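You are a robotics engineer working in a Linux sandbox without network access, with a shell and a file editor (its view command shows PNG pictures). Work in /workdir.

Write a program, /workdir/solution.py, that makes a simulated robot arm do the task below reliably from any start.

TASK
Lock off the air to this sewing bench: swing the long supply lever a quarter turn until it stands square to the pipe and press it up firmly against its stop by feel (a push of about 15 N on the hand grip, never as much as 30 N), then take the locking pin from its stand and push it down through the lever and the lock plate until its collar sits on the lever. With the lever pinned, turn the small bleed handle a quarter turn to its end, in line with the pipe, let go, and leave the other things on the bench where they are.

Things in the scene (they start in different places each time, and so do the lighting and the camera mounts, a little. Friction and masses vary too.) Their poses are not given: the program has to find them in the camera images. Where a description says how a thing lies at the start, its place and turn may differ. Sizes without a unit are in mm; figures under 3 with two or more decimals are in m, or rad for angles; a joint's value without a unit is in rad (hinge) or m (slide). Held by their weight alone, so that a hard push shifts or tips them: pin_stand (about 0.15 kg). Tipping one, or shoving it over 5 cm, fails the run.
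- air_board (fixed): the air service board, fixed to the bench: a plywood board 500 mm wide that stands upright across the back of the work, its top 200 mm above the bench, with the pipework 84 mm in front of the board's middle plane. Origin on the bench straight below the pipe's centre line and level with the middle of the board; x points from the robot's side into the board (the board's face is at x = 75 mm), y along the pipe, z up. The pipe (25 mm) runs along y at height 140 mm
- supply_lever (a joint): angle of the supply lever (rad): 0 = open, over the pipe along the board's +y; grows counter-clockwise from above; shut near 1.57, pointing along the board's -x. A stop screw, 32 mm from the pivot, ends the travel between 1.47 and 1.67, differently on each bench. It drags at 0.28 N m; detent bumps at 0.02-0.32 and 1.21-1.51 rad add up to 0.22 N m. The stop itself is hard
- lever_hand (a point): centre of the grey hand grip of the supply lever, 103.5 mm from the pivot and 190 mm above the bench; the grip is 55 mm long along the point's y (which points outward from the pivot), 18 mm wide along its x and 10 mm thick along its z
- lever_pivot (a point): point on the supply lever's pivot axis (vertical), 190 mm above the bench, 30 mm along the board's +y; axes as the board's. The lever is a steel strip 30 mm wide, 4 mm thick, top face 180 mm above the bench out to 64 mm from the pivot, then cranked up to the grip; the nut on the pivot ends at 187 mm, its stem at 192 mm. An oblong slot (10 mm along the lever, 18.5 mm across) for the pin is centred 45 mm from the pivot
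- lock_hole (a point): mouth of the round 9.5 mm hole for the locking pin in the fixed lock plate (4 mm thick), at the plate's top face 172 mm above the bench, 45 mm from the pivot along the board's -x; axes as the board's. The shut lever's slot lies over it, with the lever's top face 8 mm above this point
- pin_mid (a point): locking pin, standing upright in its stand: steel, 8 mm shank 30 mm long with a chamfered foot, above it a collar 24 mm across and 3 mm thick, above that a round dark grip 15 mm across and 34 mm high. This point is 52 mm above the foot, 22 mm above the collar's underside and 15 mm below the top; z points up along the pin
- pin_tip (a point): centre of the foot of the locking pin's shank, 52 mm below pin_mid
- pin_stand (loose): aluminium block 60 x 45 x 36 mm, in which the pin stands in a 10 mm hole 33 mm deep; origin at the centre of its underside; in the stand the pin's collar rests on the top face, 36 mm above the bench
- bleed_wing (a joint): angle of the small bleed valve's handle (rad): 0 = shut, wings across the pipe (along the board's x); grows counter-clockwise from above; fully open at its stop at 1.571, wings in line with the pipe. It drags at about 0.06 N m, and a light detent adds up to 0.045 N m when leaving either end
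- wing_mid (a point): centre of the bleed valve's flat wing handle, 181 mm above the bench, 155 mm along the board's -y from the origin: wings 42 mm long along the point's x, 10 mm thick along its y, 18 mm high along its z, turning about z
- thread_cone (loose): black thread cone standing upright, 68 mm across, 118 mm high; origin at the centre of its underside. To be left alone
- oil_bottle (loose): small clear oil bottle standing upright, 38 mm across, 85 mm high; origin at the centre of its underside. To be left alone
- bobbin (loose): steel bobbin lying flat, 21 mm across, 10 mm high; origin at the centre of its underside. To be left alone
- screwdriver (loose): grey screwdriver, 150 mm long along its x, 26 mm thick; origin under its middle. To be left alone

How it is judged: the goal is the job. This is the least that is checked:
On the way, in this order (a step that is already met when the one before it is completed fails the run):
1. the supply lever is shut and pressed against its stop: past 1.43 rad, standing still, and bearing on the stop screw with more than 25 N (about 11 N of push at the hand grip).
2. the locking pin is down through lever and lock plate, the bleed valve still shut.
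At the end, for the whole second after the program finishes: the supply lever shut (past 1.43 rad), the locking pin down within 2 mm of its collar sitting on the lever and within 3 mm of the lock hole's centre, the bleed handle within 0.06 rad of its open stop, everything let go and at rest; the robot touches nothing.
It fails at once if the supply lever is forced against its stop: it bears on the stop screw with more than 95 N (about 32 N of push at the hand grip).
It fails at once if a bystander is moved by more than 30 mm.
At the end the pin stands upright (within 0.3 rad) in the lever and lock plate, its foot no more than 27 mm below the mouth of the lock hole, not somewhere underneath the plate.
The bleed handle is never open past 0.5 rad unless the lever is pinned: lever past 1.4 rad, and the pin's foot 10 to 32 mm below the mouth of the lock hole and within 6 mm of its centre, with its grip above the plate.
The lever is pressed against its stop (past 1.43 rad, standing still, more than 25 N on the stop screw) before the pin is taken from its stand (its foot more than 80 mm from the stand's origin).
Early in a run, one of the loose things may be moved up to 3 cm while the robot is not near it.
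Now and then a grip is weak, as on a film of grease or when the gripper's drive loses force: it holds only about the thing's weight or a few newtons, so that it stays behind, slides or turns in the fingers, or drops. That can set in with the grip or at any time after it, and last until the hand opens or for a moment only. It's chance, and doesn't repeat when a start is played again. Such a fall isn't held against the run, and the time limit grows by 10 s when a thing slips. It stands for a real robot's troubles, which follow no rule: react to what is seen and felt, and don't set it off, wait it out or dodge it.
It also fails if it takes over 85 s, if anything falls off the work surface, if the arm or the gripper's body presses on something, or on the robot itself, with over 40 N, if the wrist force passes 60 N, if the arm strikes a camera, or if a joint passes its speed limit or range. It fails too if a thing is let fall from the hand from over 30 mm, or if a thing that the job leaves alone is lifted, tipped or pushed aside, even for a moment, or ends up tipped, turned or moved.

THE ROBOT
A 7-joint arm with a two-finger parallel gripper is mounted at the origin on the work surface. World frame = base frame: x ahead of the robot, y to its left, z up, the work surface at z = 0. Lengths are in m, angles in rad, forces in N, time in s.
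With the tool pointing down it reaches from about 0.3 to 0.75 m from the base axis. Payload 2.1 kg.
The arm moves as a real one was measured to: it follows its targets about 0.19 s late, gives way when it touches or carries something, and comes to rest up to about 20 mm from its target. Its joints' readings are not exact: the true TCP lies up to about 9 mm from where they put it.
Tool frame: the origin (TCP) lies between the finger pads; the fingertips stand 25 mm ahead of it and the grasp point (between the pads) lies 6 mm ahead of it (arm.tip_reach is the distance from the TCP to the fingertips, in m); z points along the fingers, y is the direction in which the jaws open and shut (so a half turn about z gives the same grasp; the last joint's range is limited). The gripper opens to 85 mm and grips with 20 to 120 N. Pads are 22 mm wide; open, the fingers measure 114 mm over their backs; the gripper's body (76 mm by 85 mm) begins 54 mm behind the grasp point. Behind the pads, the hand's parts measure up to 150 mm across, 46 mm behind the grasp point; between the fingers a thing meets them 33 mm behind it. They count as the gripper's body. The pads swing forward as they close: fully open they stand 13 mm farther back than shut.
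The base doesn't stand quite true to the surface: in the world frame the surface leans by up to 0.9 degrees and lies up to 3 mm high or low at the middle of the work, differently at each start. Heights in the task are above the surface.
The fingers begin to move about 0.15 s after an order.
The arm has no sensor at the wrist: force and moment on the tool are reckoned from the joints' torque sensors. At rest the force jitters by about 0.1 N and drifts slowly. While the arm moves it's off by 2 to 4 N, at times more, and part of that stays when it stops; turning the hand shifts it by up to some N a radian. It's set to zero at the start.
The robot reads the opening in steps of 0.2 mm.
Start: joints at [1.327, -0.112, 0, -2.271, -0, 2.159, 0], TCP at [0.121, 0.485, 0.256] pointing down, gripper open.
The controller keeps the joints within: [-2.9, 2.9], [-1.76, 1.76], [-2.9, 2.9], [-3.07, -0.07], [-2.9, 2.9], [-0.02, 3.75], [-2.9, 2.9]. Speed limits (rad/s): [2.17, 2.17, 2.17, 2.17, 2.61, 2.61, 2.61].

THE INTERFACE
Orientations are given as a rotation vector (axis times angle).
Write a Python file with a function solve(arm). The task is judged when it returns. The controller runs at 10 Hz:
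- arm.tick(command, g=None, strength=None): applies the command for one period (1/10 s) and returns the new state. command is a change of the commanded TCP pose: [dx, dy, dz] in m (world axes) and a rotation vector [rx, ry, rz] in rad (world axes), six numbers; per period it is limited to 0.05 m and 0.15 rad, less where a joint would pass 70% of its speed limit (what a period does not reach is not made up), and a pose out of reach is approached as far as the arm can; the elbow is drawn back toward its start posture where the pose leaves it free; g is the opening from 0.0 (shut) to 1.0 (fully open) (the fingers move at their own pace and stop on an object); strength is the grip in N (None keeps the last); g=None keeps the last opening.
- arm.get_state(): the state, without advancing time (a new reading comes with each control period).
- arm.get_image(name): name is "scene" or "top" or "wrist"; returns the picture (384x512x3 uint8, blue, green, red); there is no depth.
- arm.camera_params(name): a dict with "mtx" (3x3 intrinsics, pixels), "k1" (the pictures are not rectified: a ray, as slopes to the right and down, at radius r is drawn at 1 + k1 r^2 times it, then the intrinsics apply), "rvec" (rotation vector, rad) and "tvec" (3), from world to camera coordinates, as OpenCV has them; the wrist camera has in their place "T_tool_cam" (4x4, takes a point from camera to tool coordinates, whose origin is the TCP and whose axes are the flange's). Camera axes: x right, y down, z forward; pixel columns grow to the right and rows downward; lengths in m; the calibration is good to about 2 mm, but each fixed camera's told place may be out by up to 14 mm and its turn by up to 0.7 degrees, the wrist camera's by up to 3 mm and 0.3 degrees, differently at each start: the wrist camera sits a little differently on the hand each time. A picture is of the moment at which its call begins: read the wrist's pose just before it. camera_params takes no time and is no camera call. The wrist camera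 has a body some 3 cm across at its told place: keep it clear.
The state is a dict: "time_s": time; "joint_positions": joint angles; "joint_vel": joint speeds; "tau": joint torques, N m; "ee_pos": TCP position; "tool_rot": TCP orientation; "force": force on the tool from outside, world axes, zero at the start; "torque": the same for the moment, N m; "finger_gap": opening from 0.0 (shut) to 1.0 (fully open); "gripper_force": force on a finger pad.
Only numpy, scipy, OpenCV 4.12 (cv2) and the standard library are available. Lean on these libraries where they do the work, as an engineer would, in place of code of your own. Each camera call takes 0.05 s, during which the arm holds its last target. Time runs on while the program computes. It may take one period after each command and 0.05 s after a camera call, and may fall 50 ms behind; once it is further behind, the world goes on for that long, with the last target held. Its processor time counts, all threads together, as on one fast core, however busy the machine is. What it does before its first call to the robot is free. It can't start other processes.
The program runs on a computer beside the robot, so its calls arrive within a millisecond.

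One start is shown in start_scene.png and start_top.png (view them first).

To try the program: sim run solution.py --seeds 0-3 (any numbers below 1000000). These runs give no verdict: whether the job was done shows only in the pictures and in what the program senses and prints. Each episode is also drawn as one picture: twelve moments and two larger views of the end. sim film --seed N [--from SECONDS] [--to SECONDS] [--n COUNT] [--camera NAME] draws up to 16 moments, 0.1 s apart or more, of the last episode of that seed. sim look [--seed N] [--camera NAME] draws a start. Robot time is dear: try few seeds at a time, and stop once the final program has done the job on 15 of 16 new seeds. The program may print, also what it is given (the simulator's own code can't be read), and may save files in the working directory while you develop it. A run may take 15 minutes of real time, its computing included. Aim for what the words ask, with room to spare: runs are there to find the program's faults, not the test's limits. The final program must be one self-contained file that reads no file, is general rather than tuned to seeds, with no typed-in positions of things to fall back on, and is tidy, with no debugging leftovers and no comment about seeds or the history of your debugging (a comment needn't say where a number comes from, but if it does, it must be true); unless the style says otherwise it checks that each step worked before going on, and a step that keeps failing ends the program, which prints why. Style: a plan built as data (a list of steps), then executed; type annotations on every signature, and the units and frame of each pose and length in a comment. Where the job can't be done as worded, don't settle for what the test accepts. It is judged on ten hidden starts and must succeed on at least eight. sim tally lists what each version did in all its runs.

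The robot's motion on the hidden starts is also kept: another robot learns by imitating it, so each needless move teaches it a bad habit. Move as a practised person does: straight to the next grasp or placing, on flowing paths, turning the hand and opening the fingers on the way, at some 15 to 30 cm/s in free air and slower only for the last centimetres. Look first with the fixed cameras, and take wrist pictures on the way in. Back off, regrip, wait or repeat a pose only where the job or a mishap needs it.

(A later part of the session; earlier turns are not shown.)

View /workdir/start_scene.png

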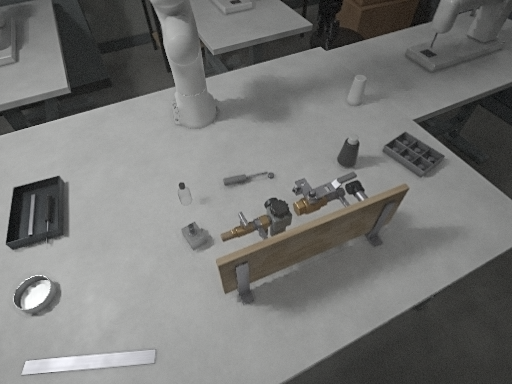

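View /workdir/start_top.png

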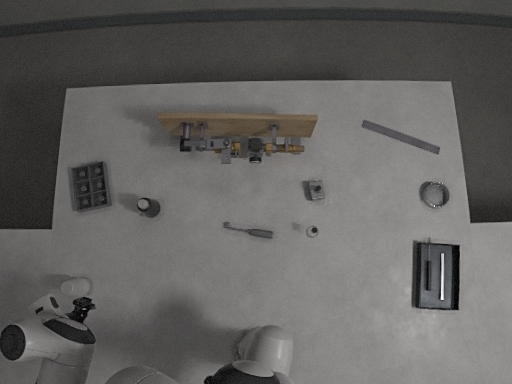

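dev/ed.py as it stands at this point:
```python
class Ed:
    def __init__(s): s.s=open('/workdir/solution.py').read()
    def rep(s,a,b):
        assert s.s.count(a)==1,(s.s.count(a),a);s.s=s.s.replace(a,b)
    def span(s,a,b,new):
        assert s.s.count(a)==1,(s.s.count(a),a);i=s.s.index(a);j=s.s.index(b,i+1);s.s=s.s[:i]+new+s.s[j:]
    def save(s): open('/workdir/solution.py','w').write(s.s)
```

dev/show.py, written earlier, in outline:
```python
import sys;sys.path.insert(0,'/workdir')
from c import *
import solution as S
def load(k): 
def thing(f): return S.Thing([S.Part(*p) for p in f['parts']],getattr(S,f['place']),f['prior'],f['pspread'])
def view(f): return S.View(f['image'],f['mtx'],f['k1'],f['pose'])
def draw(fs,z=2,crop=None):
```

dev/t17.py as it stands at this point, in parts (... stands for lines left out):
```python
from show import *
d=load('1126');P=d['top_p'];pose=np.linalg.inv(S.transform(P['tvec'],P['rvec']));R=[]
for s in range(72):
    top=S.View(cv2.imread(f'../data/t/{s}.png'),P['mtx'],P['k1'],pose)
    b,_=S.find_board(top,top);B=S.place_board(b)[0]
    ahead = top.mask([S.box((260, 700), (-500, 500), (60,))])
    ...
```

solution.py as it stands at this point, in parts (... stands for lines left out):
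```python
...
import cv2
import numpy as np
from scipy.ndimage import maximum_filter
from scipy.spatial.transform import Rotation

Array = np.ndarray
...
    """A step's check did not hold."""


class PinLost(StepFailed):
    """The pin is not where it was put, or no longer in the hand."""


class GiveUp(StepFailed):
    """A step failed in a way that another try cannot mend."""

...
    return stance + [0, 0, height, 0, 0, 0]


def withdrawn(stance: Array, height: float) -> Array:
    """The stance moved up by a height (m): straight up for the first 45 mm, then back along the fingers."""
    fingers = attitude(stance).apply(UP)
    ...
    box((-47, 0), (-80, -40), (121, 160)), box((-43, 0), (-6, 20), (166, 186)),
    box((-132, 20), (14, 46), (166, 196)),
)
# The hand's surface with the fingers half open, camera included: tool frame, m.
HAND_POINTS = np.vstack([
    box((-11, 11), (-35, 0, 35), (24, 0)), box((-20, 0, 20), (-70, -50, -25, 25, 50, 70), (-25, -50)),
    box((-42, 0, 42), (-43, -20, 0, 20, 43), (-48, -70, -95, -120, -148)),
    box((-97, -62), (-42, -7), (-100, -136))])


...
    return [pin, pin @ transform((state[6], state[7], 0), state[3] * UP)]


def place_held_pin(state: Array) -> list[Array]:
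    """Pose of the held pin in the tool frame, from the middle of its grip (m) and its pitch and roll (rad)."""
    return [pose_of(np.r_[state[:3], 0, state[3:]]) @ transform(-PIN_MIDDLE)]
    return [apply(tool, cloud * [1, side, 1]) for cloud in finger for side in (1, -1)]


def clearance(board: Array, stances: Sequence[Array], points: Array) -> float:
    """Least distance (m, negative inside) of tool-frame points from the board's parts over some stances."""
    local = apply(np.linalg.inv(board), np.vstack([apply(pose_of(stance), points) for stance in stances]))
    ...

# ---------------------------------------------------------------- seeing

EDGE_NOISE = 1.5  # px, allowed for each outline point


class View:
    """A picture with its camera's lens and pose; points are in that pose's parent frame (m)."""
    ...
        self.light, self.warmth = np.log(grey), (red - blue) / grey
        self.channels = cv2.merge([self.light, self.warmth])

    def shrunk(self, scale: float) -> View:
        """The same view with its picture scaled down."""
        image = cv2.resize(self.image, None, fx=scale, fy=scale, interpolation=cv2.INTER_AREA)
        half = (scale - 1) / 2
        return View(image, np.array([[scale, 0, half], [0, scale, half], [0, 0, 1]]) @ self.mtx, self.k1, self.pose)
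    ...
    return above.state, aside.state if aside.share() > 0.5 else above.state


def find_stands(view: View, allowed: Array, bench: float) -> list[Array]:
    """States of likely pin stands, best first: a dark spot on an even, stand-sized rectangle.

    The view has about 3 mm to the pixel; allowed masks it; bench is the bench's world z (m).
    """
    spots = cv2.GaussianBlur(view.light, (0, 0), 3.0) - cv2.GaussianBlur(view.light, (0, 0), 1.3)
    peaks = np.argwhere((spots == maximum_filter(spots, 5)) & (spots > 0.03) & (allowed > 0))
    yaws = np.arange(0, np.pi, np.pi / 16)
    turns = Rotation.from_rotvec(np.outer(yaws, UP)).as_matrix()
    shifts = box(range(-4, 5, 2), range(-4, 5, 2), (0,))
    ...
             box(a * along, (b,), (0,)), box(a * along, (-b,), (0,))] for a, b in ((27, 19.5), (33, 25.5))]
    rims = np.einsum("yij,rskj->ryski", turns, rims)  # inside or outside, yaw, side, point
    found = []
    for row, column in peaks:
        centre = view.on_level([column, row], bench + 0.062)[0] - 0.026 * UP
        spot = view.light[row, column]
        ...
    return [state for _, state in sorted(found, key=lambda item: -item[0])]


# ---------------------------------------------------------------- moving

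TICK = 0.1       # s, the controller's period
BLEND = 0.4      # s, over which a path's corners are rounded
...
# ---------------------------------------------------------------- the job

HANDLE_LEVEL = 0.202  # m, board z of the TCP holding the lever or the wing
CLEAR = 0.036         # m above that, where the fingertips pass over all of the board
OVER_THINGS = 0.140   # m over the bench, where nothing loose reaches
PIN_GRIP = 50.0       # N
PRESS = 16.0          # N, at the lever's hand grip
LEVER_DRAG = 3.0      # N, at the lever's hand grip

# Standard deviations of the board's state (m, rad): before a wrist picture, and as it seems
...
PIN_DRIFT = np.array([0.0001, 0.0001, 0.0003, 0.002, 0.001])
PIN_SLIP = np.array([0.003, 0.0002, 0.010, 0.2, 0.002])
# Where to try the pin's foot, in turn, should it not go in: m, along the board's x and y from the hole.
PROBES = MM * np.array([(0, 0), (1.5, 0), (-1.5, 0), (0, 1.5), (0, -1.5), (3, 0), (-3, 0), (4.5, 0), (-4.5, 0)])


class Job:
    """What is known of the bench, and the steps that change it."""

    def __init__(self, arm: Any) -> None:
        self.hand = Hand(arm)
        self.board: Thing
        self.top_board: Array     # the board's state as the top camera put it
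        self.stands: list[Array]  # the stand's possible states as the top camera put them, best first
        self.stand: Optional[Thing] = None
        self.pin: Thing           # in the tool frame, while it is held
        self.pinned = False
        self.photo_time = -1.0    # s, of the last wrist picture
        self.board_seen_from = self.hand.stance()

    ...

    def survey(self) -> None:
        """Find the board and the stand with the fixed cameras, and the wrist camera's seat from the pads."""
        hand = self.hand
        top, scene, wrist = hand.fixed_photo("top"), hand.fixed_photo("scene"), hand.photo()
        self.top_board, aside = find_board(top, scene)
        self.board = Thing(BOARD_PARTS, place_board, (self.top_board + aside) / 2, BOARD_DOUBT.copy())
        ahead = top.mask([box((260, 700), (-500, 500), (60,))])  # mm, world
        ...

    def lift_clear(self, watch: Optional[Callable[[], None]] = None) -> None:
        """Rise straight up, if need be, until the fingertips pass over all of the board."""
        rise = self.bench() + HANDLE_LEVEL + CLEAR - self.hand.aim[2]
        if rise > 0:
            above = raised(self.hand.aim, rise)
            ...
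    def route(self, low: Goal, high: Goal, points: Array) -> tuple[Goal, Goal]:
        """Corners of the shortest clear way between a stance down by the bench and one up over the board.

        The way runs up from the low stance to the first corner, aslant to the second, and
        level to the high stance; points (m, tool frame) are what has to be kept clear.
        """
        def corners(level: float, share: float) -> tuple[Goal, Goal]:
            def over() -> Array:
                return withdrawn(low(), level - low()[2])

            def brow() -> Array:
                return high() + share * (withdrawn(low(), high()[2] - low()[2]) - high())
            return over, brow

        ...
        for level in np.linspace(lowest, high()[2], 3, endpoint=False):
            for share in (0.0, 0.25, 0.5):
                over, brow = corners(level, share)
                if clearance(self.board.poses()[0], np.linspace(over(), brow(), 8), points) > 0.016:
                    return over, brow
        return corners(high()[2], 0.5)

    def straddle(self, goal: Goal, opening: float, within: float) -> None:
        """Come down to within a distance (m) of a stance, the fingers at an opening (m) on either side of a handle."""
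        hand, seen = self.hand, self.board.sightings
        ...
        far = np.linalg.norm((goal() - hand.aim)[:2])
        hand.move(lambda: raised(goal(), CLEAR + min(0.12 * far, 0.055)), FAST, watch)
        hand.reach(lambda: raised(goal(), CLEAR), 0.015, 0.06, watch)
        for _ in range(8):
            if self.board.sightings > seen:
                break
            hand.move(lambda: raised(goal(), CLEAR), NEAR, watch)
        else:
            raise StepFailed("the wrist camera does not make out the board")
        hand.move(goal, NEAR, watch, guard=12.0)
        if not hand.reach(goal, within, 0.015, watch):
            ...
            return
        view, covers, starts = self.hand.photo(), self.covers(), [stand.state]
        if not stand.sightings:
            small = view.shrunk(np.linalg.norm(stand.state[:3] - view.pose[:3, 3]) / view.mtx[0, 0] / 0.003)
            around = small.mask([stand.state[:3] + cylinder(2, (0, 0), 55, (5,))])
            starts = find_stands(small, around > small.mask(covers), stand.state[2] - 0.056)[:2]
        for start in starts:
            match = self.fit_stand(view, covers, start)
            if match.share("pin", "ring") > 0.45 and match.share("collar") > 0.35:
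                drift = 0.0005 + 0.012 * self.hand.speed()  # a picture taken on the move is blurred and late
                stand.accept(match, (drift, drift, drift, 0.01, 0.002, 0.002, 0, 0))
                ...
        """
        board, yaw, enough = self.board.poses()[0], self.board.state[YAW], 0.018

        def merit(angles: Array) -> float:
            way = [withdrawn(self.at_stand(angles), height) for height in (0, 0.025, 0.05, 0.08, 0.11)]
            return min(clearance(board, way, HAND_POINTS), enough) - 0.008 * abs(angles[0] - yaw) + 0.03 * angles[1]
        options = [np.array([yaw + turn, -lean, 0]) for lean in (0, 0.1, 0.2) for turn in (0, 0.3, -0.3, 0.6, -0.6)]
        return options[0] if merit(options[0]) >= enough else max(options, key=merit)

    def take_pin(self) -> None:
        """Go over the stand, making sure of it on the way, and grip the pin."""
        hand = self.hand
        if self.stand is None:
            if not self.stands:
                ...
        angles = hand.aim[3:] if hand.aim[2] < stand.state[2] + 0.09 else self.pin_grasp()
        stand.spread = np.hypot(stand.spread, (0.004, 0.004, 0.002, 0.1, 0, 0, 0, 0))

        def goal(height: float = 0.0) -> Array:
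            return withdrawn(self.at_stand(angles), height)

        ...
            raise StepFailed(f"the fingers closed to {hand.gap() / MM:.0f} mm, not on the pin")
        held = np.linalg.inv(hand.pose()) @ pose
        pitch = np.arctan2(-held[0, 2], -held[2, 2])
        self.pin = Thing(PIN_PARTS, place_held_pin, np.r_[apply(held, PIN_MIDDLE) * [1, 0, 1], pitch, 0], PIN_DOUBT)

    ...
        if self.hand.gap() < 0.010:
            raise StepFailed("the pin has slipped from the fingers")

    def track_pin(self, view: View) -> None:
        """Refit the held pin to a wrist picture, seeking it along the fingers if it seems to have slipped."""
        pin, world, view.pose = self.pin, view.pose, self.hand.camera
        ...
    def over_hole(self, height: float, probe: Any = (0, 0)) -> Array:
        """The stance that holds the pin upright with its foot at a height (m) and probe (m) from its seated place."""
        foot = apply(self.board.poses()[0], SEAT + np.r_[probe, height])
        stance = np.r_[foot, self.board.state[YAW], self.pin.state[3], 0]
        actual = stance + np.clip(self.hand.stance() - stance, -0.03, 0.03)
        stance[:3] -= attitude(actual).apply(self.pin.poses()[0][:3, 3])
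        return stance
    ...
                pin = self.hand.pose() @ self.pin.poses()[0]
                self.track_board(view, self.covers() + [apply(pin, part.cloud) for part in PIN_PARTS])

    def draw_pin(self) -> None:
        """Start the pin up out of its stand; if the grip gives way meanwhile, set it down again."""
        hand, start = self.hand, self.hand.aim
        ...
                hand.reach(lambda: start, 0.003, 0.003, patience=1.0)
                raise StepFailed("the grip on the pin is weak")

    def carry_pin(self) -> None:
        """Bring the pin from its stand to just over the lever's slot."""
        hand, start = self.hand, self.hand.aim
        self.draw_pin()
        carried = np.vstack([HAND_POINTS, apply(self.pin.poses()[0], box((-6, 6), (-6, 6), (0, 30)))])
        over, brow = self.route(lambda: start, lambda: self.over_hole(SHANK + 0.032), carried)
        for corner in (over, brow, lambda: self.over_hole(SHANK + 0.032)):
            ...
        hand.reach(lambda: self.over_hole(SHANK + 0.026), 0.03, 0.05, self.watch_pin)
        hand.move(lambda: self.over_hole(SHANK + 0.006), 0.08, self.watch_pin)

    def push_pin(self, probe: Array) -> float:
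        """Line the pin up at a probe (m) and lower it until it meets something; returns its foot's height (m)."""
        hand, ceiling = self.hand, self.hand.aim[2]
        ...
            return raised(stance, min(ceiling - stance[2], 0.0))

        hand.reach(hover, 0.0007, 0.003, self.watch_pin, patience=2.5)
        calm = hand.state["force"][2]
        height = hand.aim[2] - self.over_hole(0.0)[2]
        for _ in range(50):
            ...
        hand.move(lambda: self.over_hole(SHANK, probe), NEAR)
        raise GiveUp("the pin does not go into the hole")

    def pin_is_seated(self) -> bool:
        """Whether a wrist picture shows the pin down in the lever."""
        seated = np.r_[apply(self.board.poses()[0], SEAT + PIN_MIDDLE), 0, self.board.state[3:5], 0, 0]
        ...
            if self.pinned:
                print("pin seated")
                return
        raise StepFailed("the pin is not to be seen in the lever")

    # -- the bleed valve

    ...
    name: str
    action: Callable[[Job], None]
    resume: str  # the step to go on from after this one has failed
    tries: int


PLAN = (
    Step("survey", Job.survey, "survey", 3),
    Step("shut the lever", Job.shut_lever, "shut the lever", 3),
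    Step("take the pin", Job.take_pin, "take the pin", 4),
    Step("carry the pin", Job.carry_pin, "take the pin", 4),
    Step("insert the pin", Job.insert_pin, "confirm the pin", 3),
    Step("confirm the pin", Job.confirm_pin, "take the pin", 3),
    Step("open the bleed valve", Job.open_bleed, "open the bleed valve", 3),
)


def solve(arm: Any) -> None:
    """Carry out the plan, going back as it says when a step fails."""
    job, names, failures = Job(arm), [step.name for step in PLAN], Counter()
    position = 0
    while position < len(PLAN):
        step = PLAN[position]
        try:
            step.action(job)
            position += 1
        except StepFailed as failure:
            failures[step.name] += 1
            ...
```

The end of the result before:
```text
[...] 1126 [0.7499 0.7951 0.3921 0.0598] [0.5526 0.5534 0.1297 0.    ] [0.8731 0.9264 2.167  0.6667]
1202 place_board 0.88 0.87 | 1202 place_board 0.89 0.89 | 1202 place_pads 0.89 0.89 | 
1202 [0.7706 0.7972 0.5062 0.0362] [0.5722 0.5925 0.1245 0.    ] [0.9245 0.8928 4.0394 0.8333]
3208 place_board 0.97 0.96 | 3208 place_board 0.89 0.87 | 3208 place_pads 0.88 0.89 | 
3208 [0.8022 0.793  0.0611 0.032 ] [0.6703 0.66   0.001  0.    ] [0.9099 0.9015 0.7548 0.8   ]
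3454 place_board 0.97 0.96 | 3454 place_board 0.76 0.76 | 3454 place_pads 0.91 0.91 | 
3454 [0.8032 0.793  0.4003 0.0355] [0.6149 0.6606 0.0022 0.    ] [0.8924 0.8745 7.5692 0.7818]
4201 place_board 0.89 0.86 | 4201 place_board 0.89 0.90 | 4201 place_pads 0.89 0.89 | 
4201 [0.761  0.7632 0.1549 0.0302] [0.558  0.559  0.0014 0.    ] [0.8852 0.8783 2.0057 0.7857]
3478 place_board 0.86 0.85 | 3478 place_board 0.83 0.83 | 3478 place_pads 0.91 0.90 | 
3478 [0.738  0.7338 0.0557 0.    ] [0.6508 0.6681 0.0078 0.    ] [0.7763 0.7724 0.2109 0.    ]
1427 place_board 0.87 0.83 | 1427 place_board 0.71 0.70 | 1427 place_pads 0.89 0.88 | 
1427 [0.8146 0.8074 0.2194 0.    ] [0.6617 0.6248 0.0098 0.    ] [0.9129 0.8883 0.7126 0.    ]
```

```bash
cd /workdir/dev; python3 - <<'E'
from ed import Ed
e=Ed()
e.span("def withdrawn(","def box(",'''def wrapped(angle: float, centre: float) -> float:
    """The angle (rad) give or take whole turns, as near to a centre (rad) as can be."""
    return centre + (angle - centre + np.pi) % (2 * np.pi) - np.pi


''')
e.rep("from scipy.spatial.transform","from scipy.spatial.distance import cdist\nfrom scipy.spatial.transform")
e.span("class PinLost(","class GiveUp(","")
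e.rep("The way runs up from the low stance","The way runs straight up from the low stance")
e.rep("return withdrawn(low(), level - low()[2])","return raised(low(), level - low()[2])")
e.rep("share * (withdrawn(low(), high()[2] - low()[2]) - high())","share * (raised(low(), high()[2] - low()[2]) - high())")
e.rep("# The hand's surface with the fingers half open, camera included: tool frame, m.","# The hand's surface with the fingers half open, camera and wrist included: tool frame, m.")
e.rep("box((-97, -62), (-42, -7), (-100, -136))])","box((-97, -62), (-42, -7), (-100, -136)), box((-50, 50), (-50, 50), (-200,)), box((-90, 90), (-90, 90), (-280,))])")
e.rep('''def place_held_pin''','''def place_fallen_pin(state: Array) -> list[Array]:
    """World pose of the lying pin, from the middle of its grip (m) and its top end's heading and rise (rad)."""
    return [transform(state[:3], state[3] * UP) @ transform(turn=(0, np.pi / 2 - state[4], 0)) @ transform(-PIN_MIDDLE)]


def place_held_pin''')
e.span("def clearance(","    beyond =",'''def clearance(board: Array, start: Array, end: Array, points: Array = HAND_POINTS) -> float:
    """Least distance (m, negative inside) of tool-frame points from the board's parts between two stances."""
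    swept = np.vstack([apply(pose_of(stance), points) for stance in np.linspace(start, end, 8)])
    local = apply(np.linalg.inv(board), swept)
''')
e.rep("np.linspace(over(), brow(), 8), points)","over(), brow(), points)")
e.rep('''    def shrunk(self, scale: float) -> View:
        """The same view with its picture scaled down."""
''','''    def coarse(self, distance: float) -> View:
        """The same view with its picture scaled to 3 mm a pixel at a distance (m)."""
        scale = distance / self.mtx[0, 0] / 0.003
''')
e.rep("view.shrunk(np.linalg.norm(stand.state[:3] - view.pose[:3, 3]) / view.mtx[0, 0] / 0.003)","view.coarse(np.linalg.norm(stand.state[:3] - view.pose[:3, 3]))")
e.rep('''def find_stands(''','''def dark_spots(view: View, allowed: Array) -> Array:
    """Pixels of the spots as small as the pin's grip within a mask, darkest first; the view has 3 mm to the pixel."""
    spots = cv2.GaussianBlur(view.light, (0, 0), 3.0) - cv2.GaussianBlur(view.light, (0, 0), 1.3)
    peaks = (spots == maximum_filter(spots, 5)) & (spots > 0.03) & (allowed > 0)
    return np.argwhere(peaks)[np.argsort(-spots[peaks]), ::-1]


def find_stands(''')
e.rep('''    spots = cv2.GaussianBlur(view.light, (0, 0), 3.0) - cv2.GaussianBlur(view.light, (0, 0), 1.3)
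    peaks = np.argwhere((spots == maximum_filter(spots, 5)) & (spots > 0.03) & (allowed > 0))
''','')
e.rep("for row, column in peaks:","for column, row in dark_spots(view, allowed):")
e.rep('''# ---------------------------------------------------------------- moving
''','''def find_fallen_pin(view: View, covers: Sequence[Array], bench: float) -> Optional[Thing]:
    """The pin, if a wrist picture shows it lying on the bench, whose world z (m) is given."""
    small = view.coarse(view.pose[2, 3] - bench)
    for pixel in dark_spots(small, small.mask(covers) == 0)[:10]:
        middle = small.on_level(pixel, bench + 0.010)[0]
        pin = Thing(PIN_PARTS, place_fallen_pin, np.r_[middle, 0, 0], np.array([0.02, 0.02, 0.006, 3.0, 0.15]))
        starts = [np.r_[middle, heading, -0.1] for heading in np.linspace(-np.pi, np.pi, 30, endpoint=False)]
        match = pin.fit(view, covers, start=pin.search(view, covers, (0.010, 0.010, 0), 0.001, starts))
        if match.share() > 0.6 and match.share("pin") > 0.7:
            pin.accept(match, FALLEN_DRIFT)
            return pin
    return None


def find_clutter(top: View) -> Array:
    """World x and y (m) of the edges of whatever stands or lies on the bench."""
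    smooth = cv2.GaussianBlur(top.light, (0, 0), 1.0)
    slope = np.hypot(cv2.Sobel(smooth, cv2.CV_32F, 1, 0), cv2.Sobel(smooth, cv2.CV_32F, 0, 1)) / 8
    return top.on_level(2 * np.argwhere(slope[::2, ::2] > 0.035)[:, ::-1], 0.03)[:, :2]


# ---------------------------------------------------------------- moving
''')
e.rep("EDGE_NOISE = 1.5  # px, allowed for each outline point\n","EDGE_NOISE = 1.5  # px, allowed for each outline point\nFALLEN_DRIFT = np.array([0.003, 0.003, 0.001, 0.05, 0.01])  # m and rad: of a lying pin's state between pictures\n")
e.rep('''match.share("pin", "ring") > 0.45 and match.share("collar") > 0.35:''','''match.share("pin", "ring") > 0.45 and match.share("collar", "stand") > 0.35:''')
e.rep("        self.top_board: Array     #","        self.top: View            # the top camera's picture at the start\n        self.top_board: Array     #")
e.rep("        self.pinned = False\n","        self.lying: Thing         # the pin, once it has been found on the bench\n        self.fallen = False       # whether the pin is thought to have fallen on the bench\n        self.pinned = False\n        self.side = 1.0           # +1 or -1: which way the hand turns at the lever if it holds the pin aslant\n")
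e.rep("        self.top_board, aside = find_board(top, scene)","        self.top, (self.top_board, aside) = top, find_board(top, scene)")
e.rep("rise = self.bench() + HANDLE_LEVEL + CLEAR - self.hand.aim[2]","rise = self.bench() + OVER_BOARD - self.hand.aim[2]")
e.rep("CLEAR = 0.036         # m above that, where the fingertips pass over all of the board\n","CLEAR = 0.036         # m above that, where the fingertips pass over the handles\nOVER_BOARD = 0.248    # m, board z of the TCP when the fingertips pass over everything, the seated pin too\n")
e.rep("PIN_GRIP = 50.0       # N\n","PIN_GRIP = 50.0       # N\nPICK_LEAN = 0.78      # rad, of the hand toward the top end of a lying pin\n")
e.rep("PROBES = MM","PROBES = MM")
e.rep("\n\n\nclass Job:","\n# Where to look from, in turn, for a fallen pin: m, along world x and y from where it was missed.\nLOOKOUTS = np.array([(0.04, 0), (0.13, 0), (0.06, 0.14), (0.06, -0.14), (-0.05, 0)])\n\n\nclass Job:")
e.rep('''    def straddle(self''','''    def go_over(self, goal: Goal, watch: Callable[[], None]) -> None:
        """Go from anywhere to above a stance that is down by the bench."""
        self.lift_clear()
        start = self.hand.aim
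        for corner in reversed(self.route(goal, lambda: start, HAND_POINTS)):
            self.hand.move(corner, FAST, watch)

    def come_down(self, goal: Goal, watch: Callable[[], None]) -> None:
        """Come down from above a stance and settle there, the fingers on either side of the pin."""
        hand = self.hand
        if hand.aim[2] > goal()[2] + 0.06:
            hand.move(lambda: raised(goal(), 0.035), 0.7 * FAST, watch)
            hand.reach(lambda: raised(goal(), 0.035), 0.008, 0.07, watch)
        hand.move(goal, NEAR, watch, guard=12.0)
        if not hand.reach(goal, 0.002, 0.004, watch):
            raise StepFailed("the hand did not get down to the pin")

    def await_sighting(self, thing: Thing, since: int, goal: Goal, watch: Callable[[], None]) -> bool:
        """Keep above a goal, for a second at most, until a thing has had more than a number of sightings."""
        height = self.hand.aim[2] - goal()[2]
        for _ in range(10):
            if thing.sightings > since:
                return True
            self.hand.move(lambda: raised(goal(), height), NEAR, watch)
        return False

    def straddle(self''')
e.span("        for _ in range(8):\n            if self.board.sightings > seen","            raise StepFailed(\"the wrist camera","        if not self.await_sighting(self.board, seen, goal, watch):\n")
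e.span("        def merit(","        options =",'''        def merit(angles: Array) -> float:
            room = clearance(board, self.at_stand(angles), raised(self.at_stand(angles), 0.14))
            return min(room, enough) - 0.008 * abs(angles[0] - yaw) + 0.03 * angles[1]
''')
e.span("        def goal(height: float = 0.0)","    def track_pin",'''        def goal() -> Array:
            return self.at_stand(angles)

        hand.opening = 0.045
        if np.linalg.norm((goal() - hand.aim)[:2]) > 0.04:
            self.go_over(goal, self.watch_stand)
        if not self.await_sighting(stand, seen, goal, self.watch_stand):
            self.stand, self.fallen = (stand, True) if seen else (None, False)
            raise StepFailed("the pin is no longer in its stand" if seen else "the pin is not where it was sought")
        if not seen:
            angles = self.pin_grasp()
        self.come_down(goal, self.watch_stand)
        self.lift_pin(stand.poses()[0])

    def lift_pin(self, pose: Array) -> None:
        """Grip the pin, which is at a pose in the world, and start it upward; if the grip gives, set it down again."""
        hand, start = self.hand, self.hand.aim
        if abs(hand.grip(0.0, PIN_GRIP) - 0.014) > 0.003:
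            raise StepFailed(f"the fingers closed to {hand.gap() / MM:.0f} mm, not on the pin")
        held = np.linalg.inv(hand.pose()) @ pose
        pitch = np.arctan2(-held[0, 2], -held[2, 2])
        self.pin = Thing(PIN_PARTS, place_held_pin, np.r_[apply(held, PIN_MIDDLE) * [1, 0, 1], pitch, 0], PIN_DOUBT)
        self.side = np.copysign(1.0, start[3] - self.board.state[YAW])
        for rise in (0.006, 0.014, 0.026, 0.045):
            hand.step(raised(start, rise))
            if hand.state["gripper_force"] < 0.5 * PIN_GRIP:
                hand.halt()
                hand.reach(lambda: start, 0.003, 0.003, patience=1.0)
                raise StepFailed("the grip on the pin is weak")

    def check_held(self) -> None:
        """Fail if the fingers have closed on nothing; right over the stand the pin may have dropped back in."""
        if self.hand.gap() < 0.010:
            self.fallen = np.linalg.norm((self.hand.stance()[:3] - self.stand.state[:3]) * [1, 1, 0.1]) > 0.015
            raise StepFailed("the pin has slipped from the fingers")

''')
e.rep('''        stance = np.r_[foot, self.board.state[YAW], self.pin.state[3], 0]
''','''        pitch = self.pin.state[3]
        turn = self.side * np.interp(-pitch, (0.3, 0.6), (0, 1.2))  # a hand that has to lean far leans sideways
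        stance = np.r_[foot, self.board.state[YAW] + turn, pitch, 0]
''')
e.span("    def draw_pin(","    def carry_pin","")
e.rep('''"""Bring the pin from its stand to just over the lever's slot."""
        hand, start = self.hand, self.hand.aim
        self.draw_pin()
''','''"""Bring the lifted pin to just over the lever's slot."""
        hand, start = self.hand, self.hand.aim
''')
e.span("    def push_pin(","        calm = hand.state",'''    def push_pin(self, level: float, probe: Array) -> float:
        """Line the pin's foot up at a level and a probe (m), lower it until it meets something; returns its height (m)."""
        hand = self.hand
        hand.reach(lambda: self.over_hole(level, probe), 0.0007, 0.003, self.watch_pin)
''')
e.span("        hand = self.hand\n        for probe in PROBES","    def pin_is_seated",'''        hand, level = self.hand, SHANK + 0.004
        for probe in PROBES:
            height = self.push_pin(level, probe)
            hand.halt()
            if height < 0.012:
                hand.grip(0.040)
                return
            print(f"the pin's foot caught {height / MM:.0f} mm above its seat")
            level = max(level, height + 0.005)
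            hand.move(lambda: self.over_hole(level, probe), NEAR, self.watch_pin)
        raise GiveUp("the pin does not go into the hole")

''')
e.rep('''        raise StepFailed("the pin is not to be seen in the lever")
''','''        self.fallen = True
        raise StepFailed("the pin is not to be seen in the lever")

    # -- a fallen pin

    def seek_fallen(self) -> None:
        """Look about below where the pin was missed, until it is seen to lie still."""
        hand = self.hand
        hand.opening = FULL_GAP
        self.lift_clear()
        for place in hand.aim[:2] + LOOKOUTS:
            place *= min(1.0, 0.70 / np.linalg.norm(place))  # m, the arm's reach
            lookout = np.r_[place, self.bench() + OVER_BOARD, self.board.state[YAW], 0, 0]
            hand.move(lambda: lookout, FAST)
            hand.reach(lambda: lookout, 0.005, 0.005)
            before = np.full(3, np.inf)
            for _ in range(10):
                pin = find_fallen_pin(hand.photo(), self.covers(), self.bench())
                hand.step(lookout)
                if pin is None:
                    break
                if np.linalg.norm(pin.state[:3] - before) < 0.003:
                    self.lying = pin
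                    return
                before = pin.state[:3]
                for _ in range(3):
                    hand.step(lookout)
        raise GiveUp("the fallen pin is nowhere to be seen on the bench")

    def watch_fallen(self) -> None:
        """Track the pin on the bench."""
        if self.due(0.25):
            pin, view, covers = self.lying, self.hand.photo(), self.covers()
            starts = [pin.state + [0, 0, 0, turn, 0] for turn in np.arange(-0.3, 0.4, 0.1)]
            match = pin.fit(view, covers, start=pin.search(view, covers, (0.012, 0.012, 0), 0.001, starts))
            if match.share() > 0.5:
                pin.accept(match, FALLEN_DRIFT)

    @staticmethod
    def at_fallen(state: Array, lean: float, turn: float = 0.0) -> Array:
        """The stance, with a lean and a turn from the pin's heading (rad), that holds a lying pin in the fingertips."""
        stance = np.r_[state[:3], wrapped(state[3] + turn, np.arctan2(state[1], state[0])), lean, 0]
        stance[:3] -= attitude(stance).apply([0.002 * lean, 0, 0.0165 + 0.005 * lean])
        return stance

    def can_lean_to(self, state: Array, clutter: Array) -> bool:
        """Whether the leaning hand has the reach and the room, amid clutter (m, world), to take a lying pin."""
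        stance = self.at_fallen(state, PICK_LEAN)
        spine = state[:2] + np.outer((-0.03, 0, 0.05, 0.10, 0.14), (np.cos(state[3]), np.sin(state[3])))
        return (abs(stance[3] - np.arctan2(state[1], state[0])) < 1.9
                and all(0.36 < radius < 0.68 for radius in np.linalg.norm(spine, axis=1))
                and all(cdist(spine, clutter).min(1) > (0.03, 0.045, 0.08, 0.07, 0.05))  # m, the hand's half widths
                and clearance(self.board.poses()[0], stance, raised(stance, 0.14)) > 0.02)

    def lift_fallen(self, lean: float, turn: float = 0.0) -> None:
        """Take the lying pin with a lean and a turn of the hand (rad)."""
        def goal() -> Array:
            return self.at_fallen(self.lying.state, lean, turn)

        self.hand.opening = 0.034
        self.go_over(goal, self.watch_fallen)
        if not self.await_sighting(self.lying, self.lying.sightings, goal, self.watch_fallen):
            raise StepFailed("the fallen pin has gone out of sight")
        self.come_down(goal, self.watch_fallen)
        self.lift_pin(self.lying.poses()[0])

    def move_fallen(self, clutter: Array) -> None:
        """Take the lying pin from straight above and lay it at the nearest place that suits the leaning hand."""
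        hand, lay = self.hand, self.lying.state
        turn = 0.0 if np.cos(lay[3] - np.arctan2(lay[1], lay[0])) > 0 else np.pi
        low = self.at_fallen(lay, 0, turn)
        if clearance(self.board.poses()[0], low, raised(low, 0.14)) < 0:
            raise GiveUp("the pin has fallen where the hand cannot get at it")
        places = lay[:3] + sorted(box(range(-300, 301, 25), range(-300, 301, 25), (0,)), key=np.linalg.norm)
        options = (np.r_[place, np.arctan2(place[1], place[0]) + bearing, lay[4]]
                   for place in places for bearing in (1.5, -1.5, 1.0, -1.0))
        laid = next((state for state in options if self.can_lean_to(state, clutter)), None)
        if laid is None:
            raise GiveUp("there is no free place to lay the fallen pin")
        self.lift_fallen(0, turn)
        laid[2] = self.lying.state[2]
        goal = self.at_fallen(laid, 0, turn)
        for corner in (raised(hand.aim, OVER_THINGS - 0.045), raised(goal, OVER_THINGS), raised(goal, 0.03)):
            hand.move(lambda: corner, 0.7 * FAST, self.check_held)
        hand.move(lambda: goal, 0.5 * NEAR, guard=12.0)
        hand.reach(lambda: goal, 0.004, 0.002, patience=1.0)
        hand.grip(0.034)
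        self.lying.state = laid

    def pick_up_pin(self) -> None:
        """Find the pin on the bench and take it with the hand leaning, so that it can be turned upright."""
        self.seek_fallen()
        clutter = find_clutter(self.top) + self.board.state[:2] - self.top_board[:2]
        if not self.can_lean_to(self.lying.state, clutter):
            self.move_fallen(clutter)
        self.lift_fallen(PICK_LEAN)
''')
e.span("    tries: int\n","def solve",'''    tries: int
    needed: Callable[[Job], bool] = lambda job: True


PLAN = (
    Step("survey", Job.survey, "survey", 3),
    Step("shut the lever", Job.shut_lever, "shut the lever", 3),
    Step("take the pin", Job.take_pin, "take the pin", 5, needed=lambda job: not job.fallen),
    Step("pick up the fallen pin", Job.pick_up_pin, "take the pin", 3, needed=lambda job: job.fallen),
    Step("carry the pin", Job.carry_pin, "take the pin", 4),
    Step("insert the pin", Job.insert_pin, "confirm the pin", 3),
    Step("confirm the pin", Job.confirm_pin, "take the pin", 3),
    Step("open the bleed valve", Job.open_bleed, "open the bleed valve", 3),
)


''')
e.rep("            step.action(job)\n","            if step.needed(job):\n                step.action(job)\n")
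e.save()
E
cat > t35.py <<'E'
from show import *
import time
d=load('1427');P=d['wrist_p'];cam=[f for f in d['fits'] if f['place']=='place_held_pin'][0]['pose'];ims=[]
for im,s in [(im,s) for n,im,s in d['ims'] if n=='wrist'][-6:]:
    T=S.transform(s['ee_pos'],s['tool_rot']);v=S.View(im,P['mtx'],P['k1'],T@cam);cov=S.finger_covers(T,s['finger_gap']*.085);t=time.process_time()
    M=[];_f=S.Thing.fit;S.Thing.fit=lambda *a,**k:(M.append(_f(*a,**k)),M[-1])[1];p=S.find_fallen_pin(v,cov,.004);S.Thing.fit=_f
    print(None if p is None else (p.state*1e3).round(1),['%.2f/%.2f'%(m.share(),m.share('pin')) for m in M],'%.2f'%(time.process_time()-t))
    if p:ims.append(draw([dict(image=im,mtx=v.mtx,k1=v.k1,pose=v.pose,parts=[(q.name,q.cloud,q.body,q.weight,q.solid,q.tone) for q in p.parts],place='place_fallen_pin',prior=0,pspread=0,state=p.state,covers=cov,t=0,share=0)],4,(130,160,258,256)))
P=d['top_p'];pose=np.linalg.inv(S.transform(P['tvec'],P['rvec']));ims=ims[:4]
for s in(0,4,11,29,45,46,61,66)[:12-len(ims)]:
    top=S.View(cv2.imread(f'../data/t/{s}.png'),P['mtx'],P['k1'],pose);c=S.find_clutter(top);im=top.image.copy();px=top.project(np.c_[c,np.full(len(c),.03)]).round().astype(int).clip(0,[511,383]);im[px[:,1],px[:,0]]=0,0,255;ims.append(im)
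mont(ims,4)
E
python3 t35.py
```

View /tmp/a.png

```text
None ['0.31/0.16', '0.22/0.06', '0.25/0.22', '0.28/0.27', '0.24/0.29', '0.35/0.38', '0.30/0.12', '0.38/0.16', '0.01/0.00', '0.25/0.03'] 0.62
None ['0.35/0.22', '0.30/0.16', '0.32/0.31', '0.17/0.00', '0.30/0.34', '0.26/0.19', '0.24/0.19', '0.28/0.35', '0.25/0.10', '0.25/0.26'] 0.63
[ 466.2 -344.8   12.  1526.6   -4.4] ['0.35/0.10', '0.88/1.00'] 0.12
[ 477.1 -350.8   12.3 1646.3  -61.3] ['0.24/0.10', '0.75/0.93'] 0.12
[ 483.7 -350.7   12.2 1715.5  -81.3] ['0.31/0.17', '0.77/0.97'] 0.12
[ 485.8 -349.9   14.2 1805.   -91. ] ['0.31/0.10', '0.68/0.79'] 0.12
```

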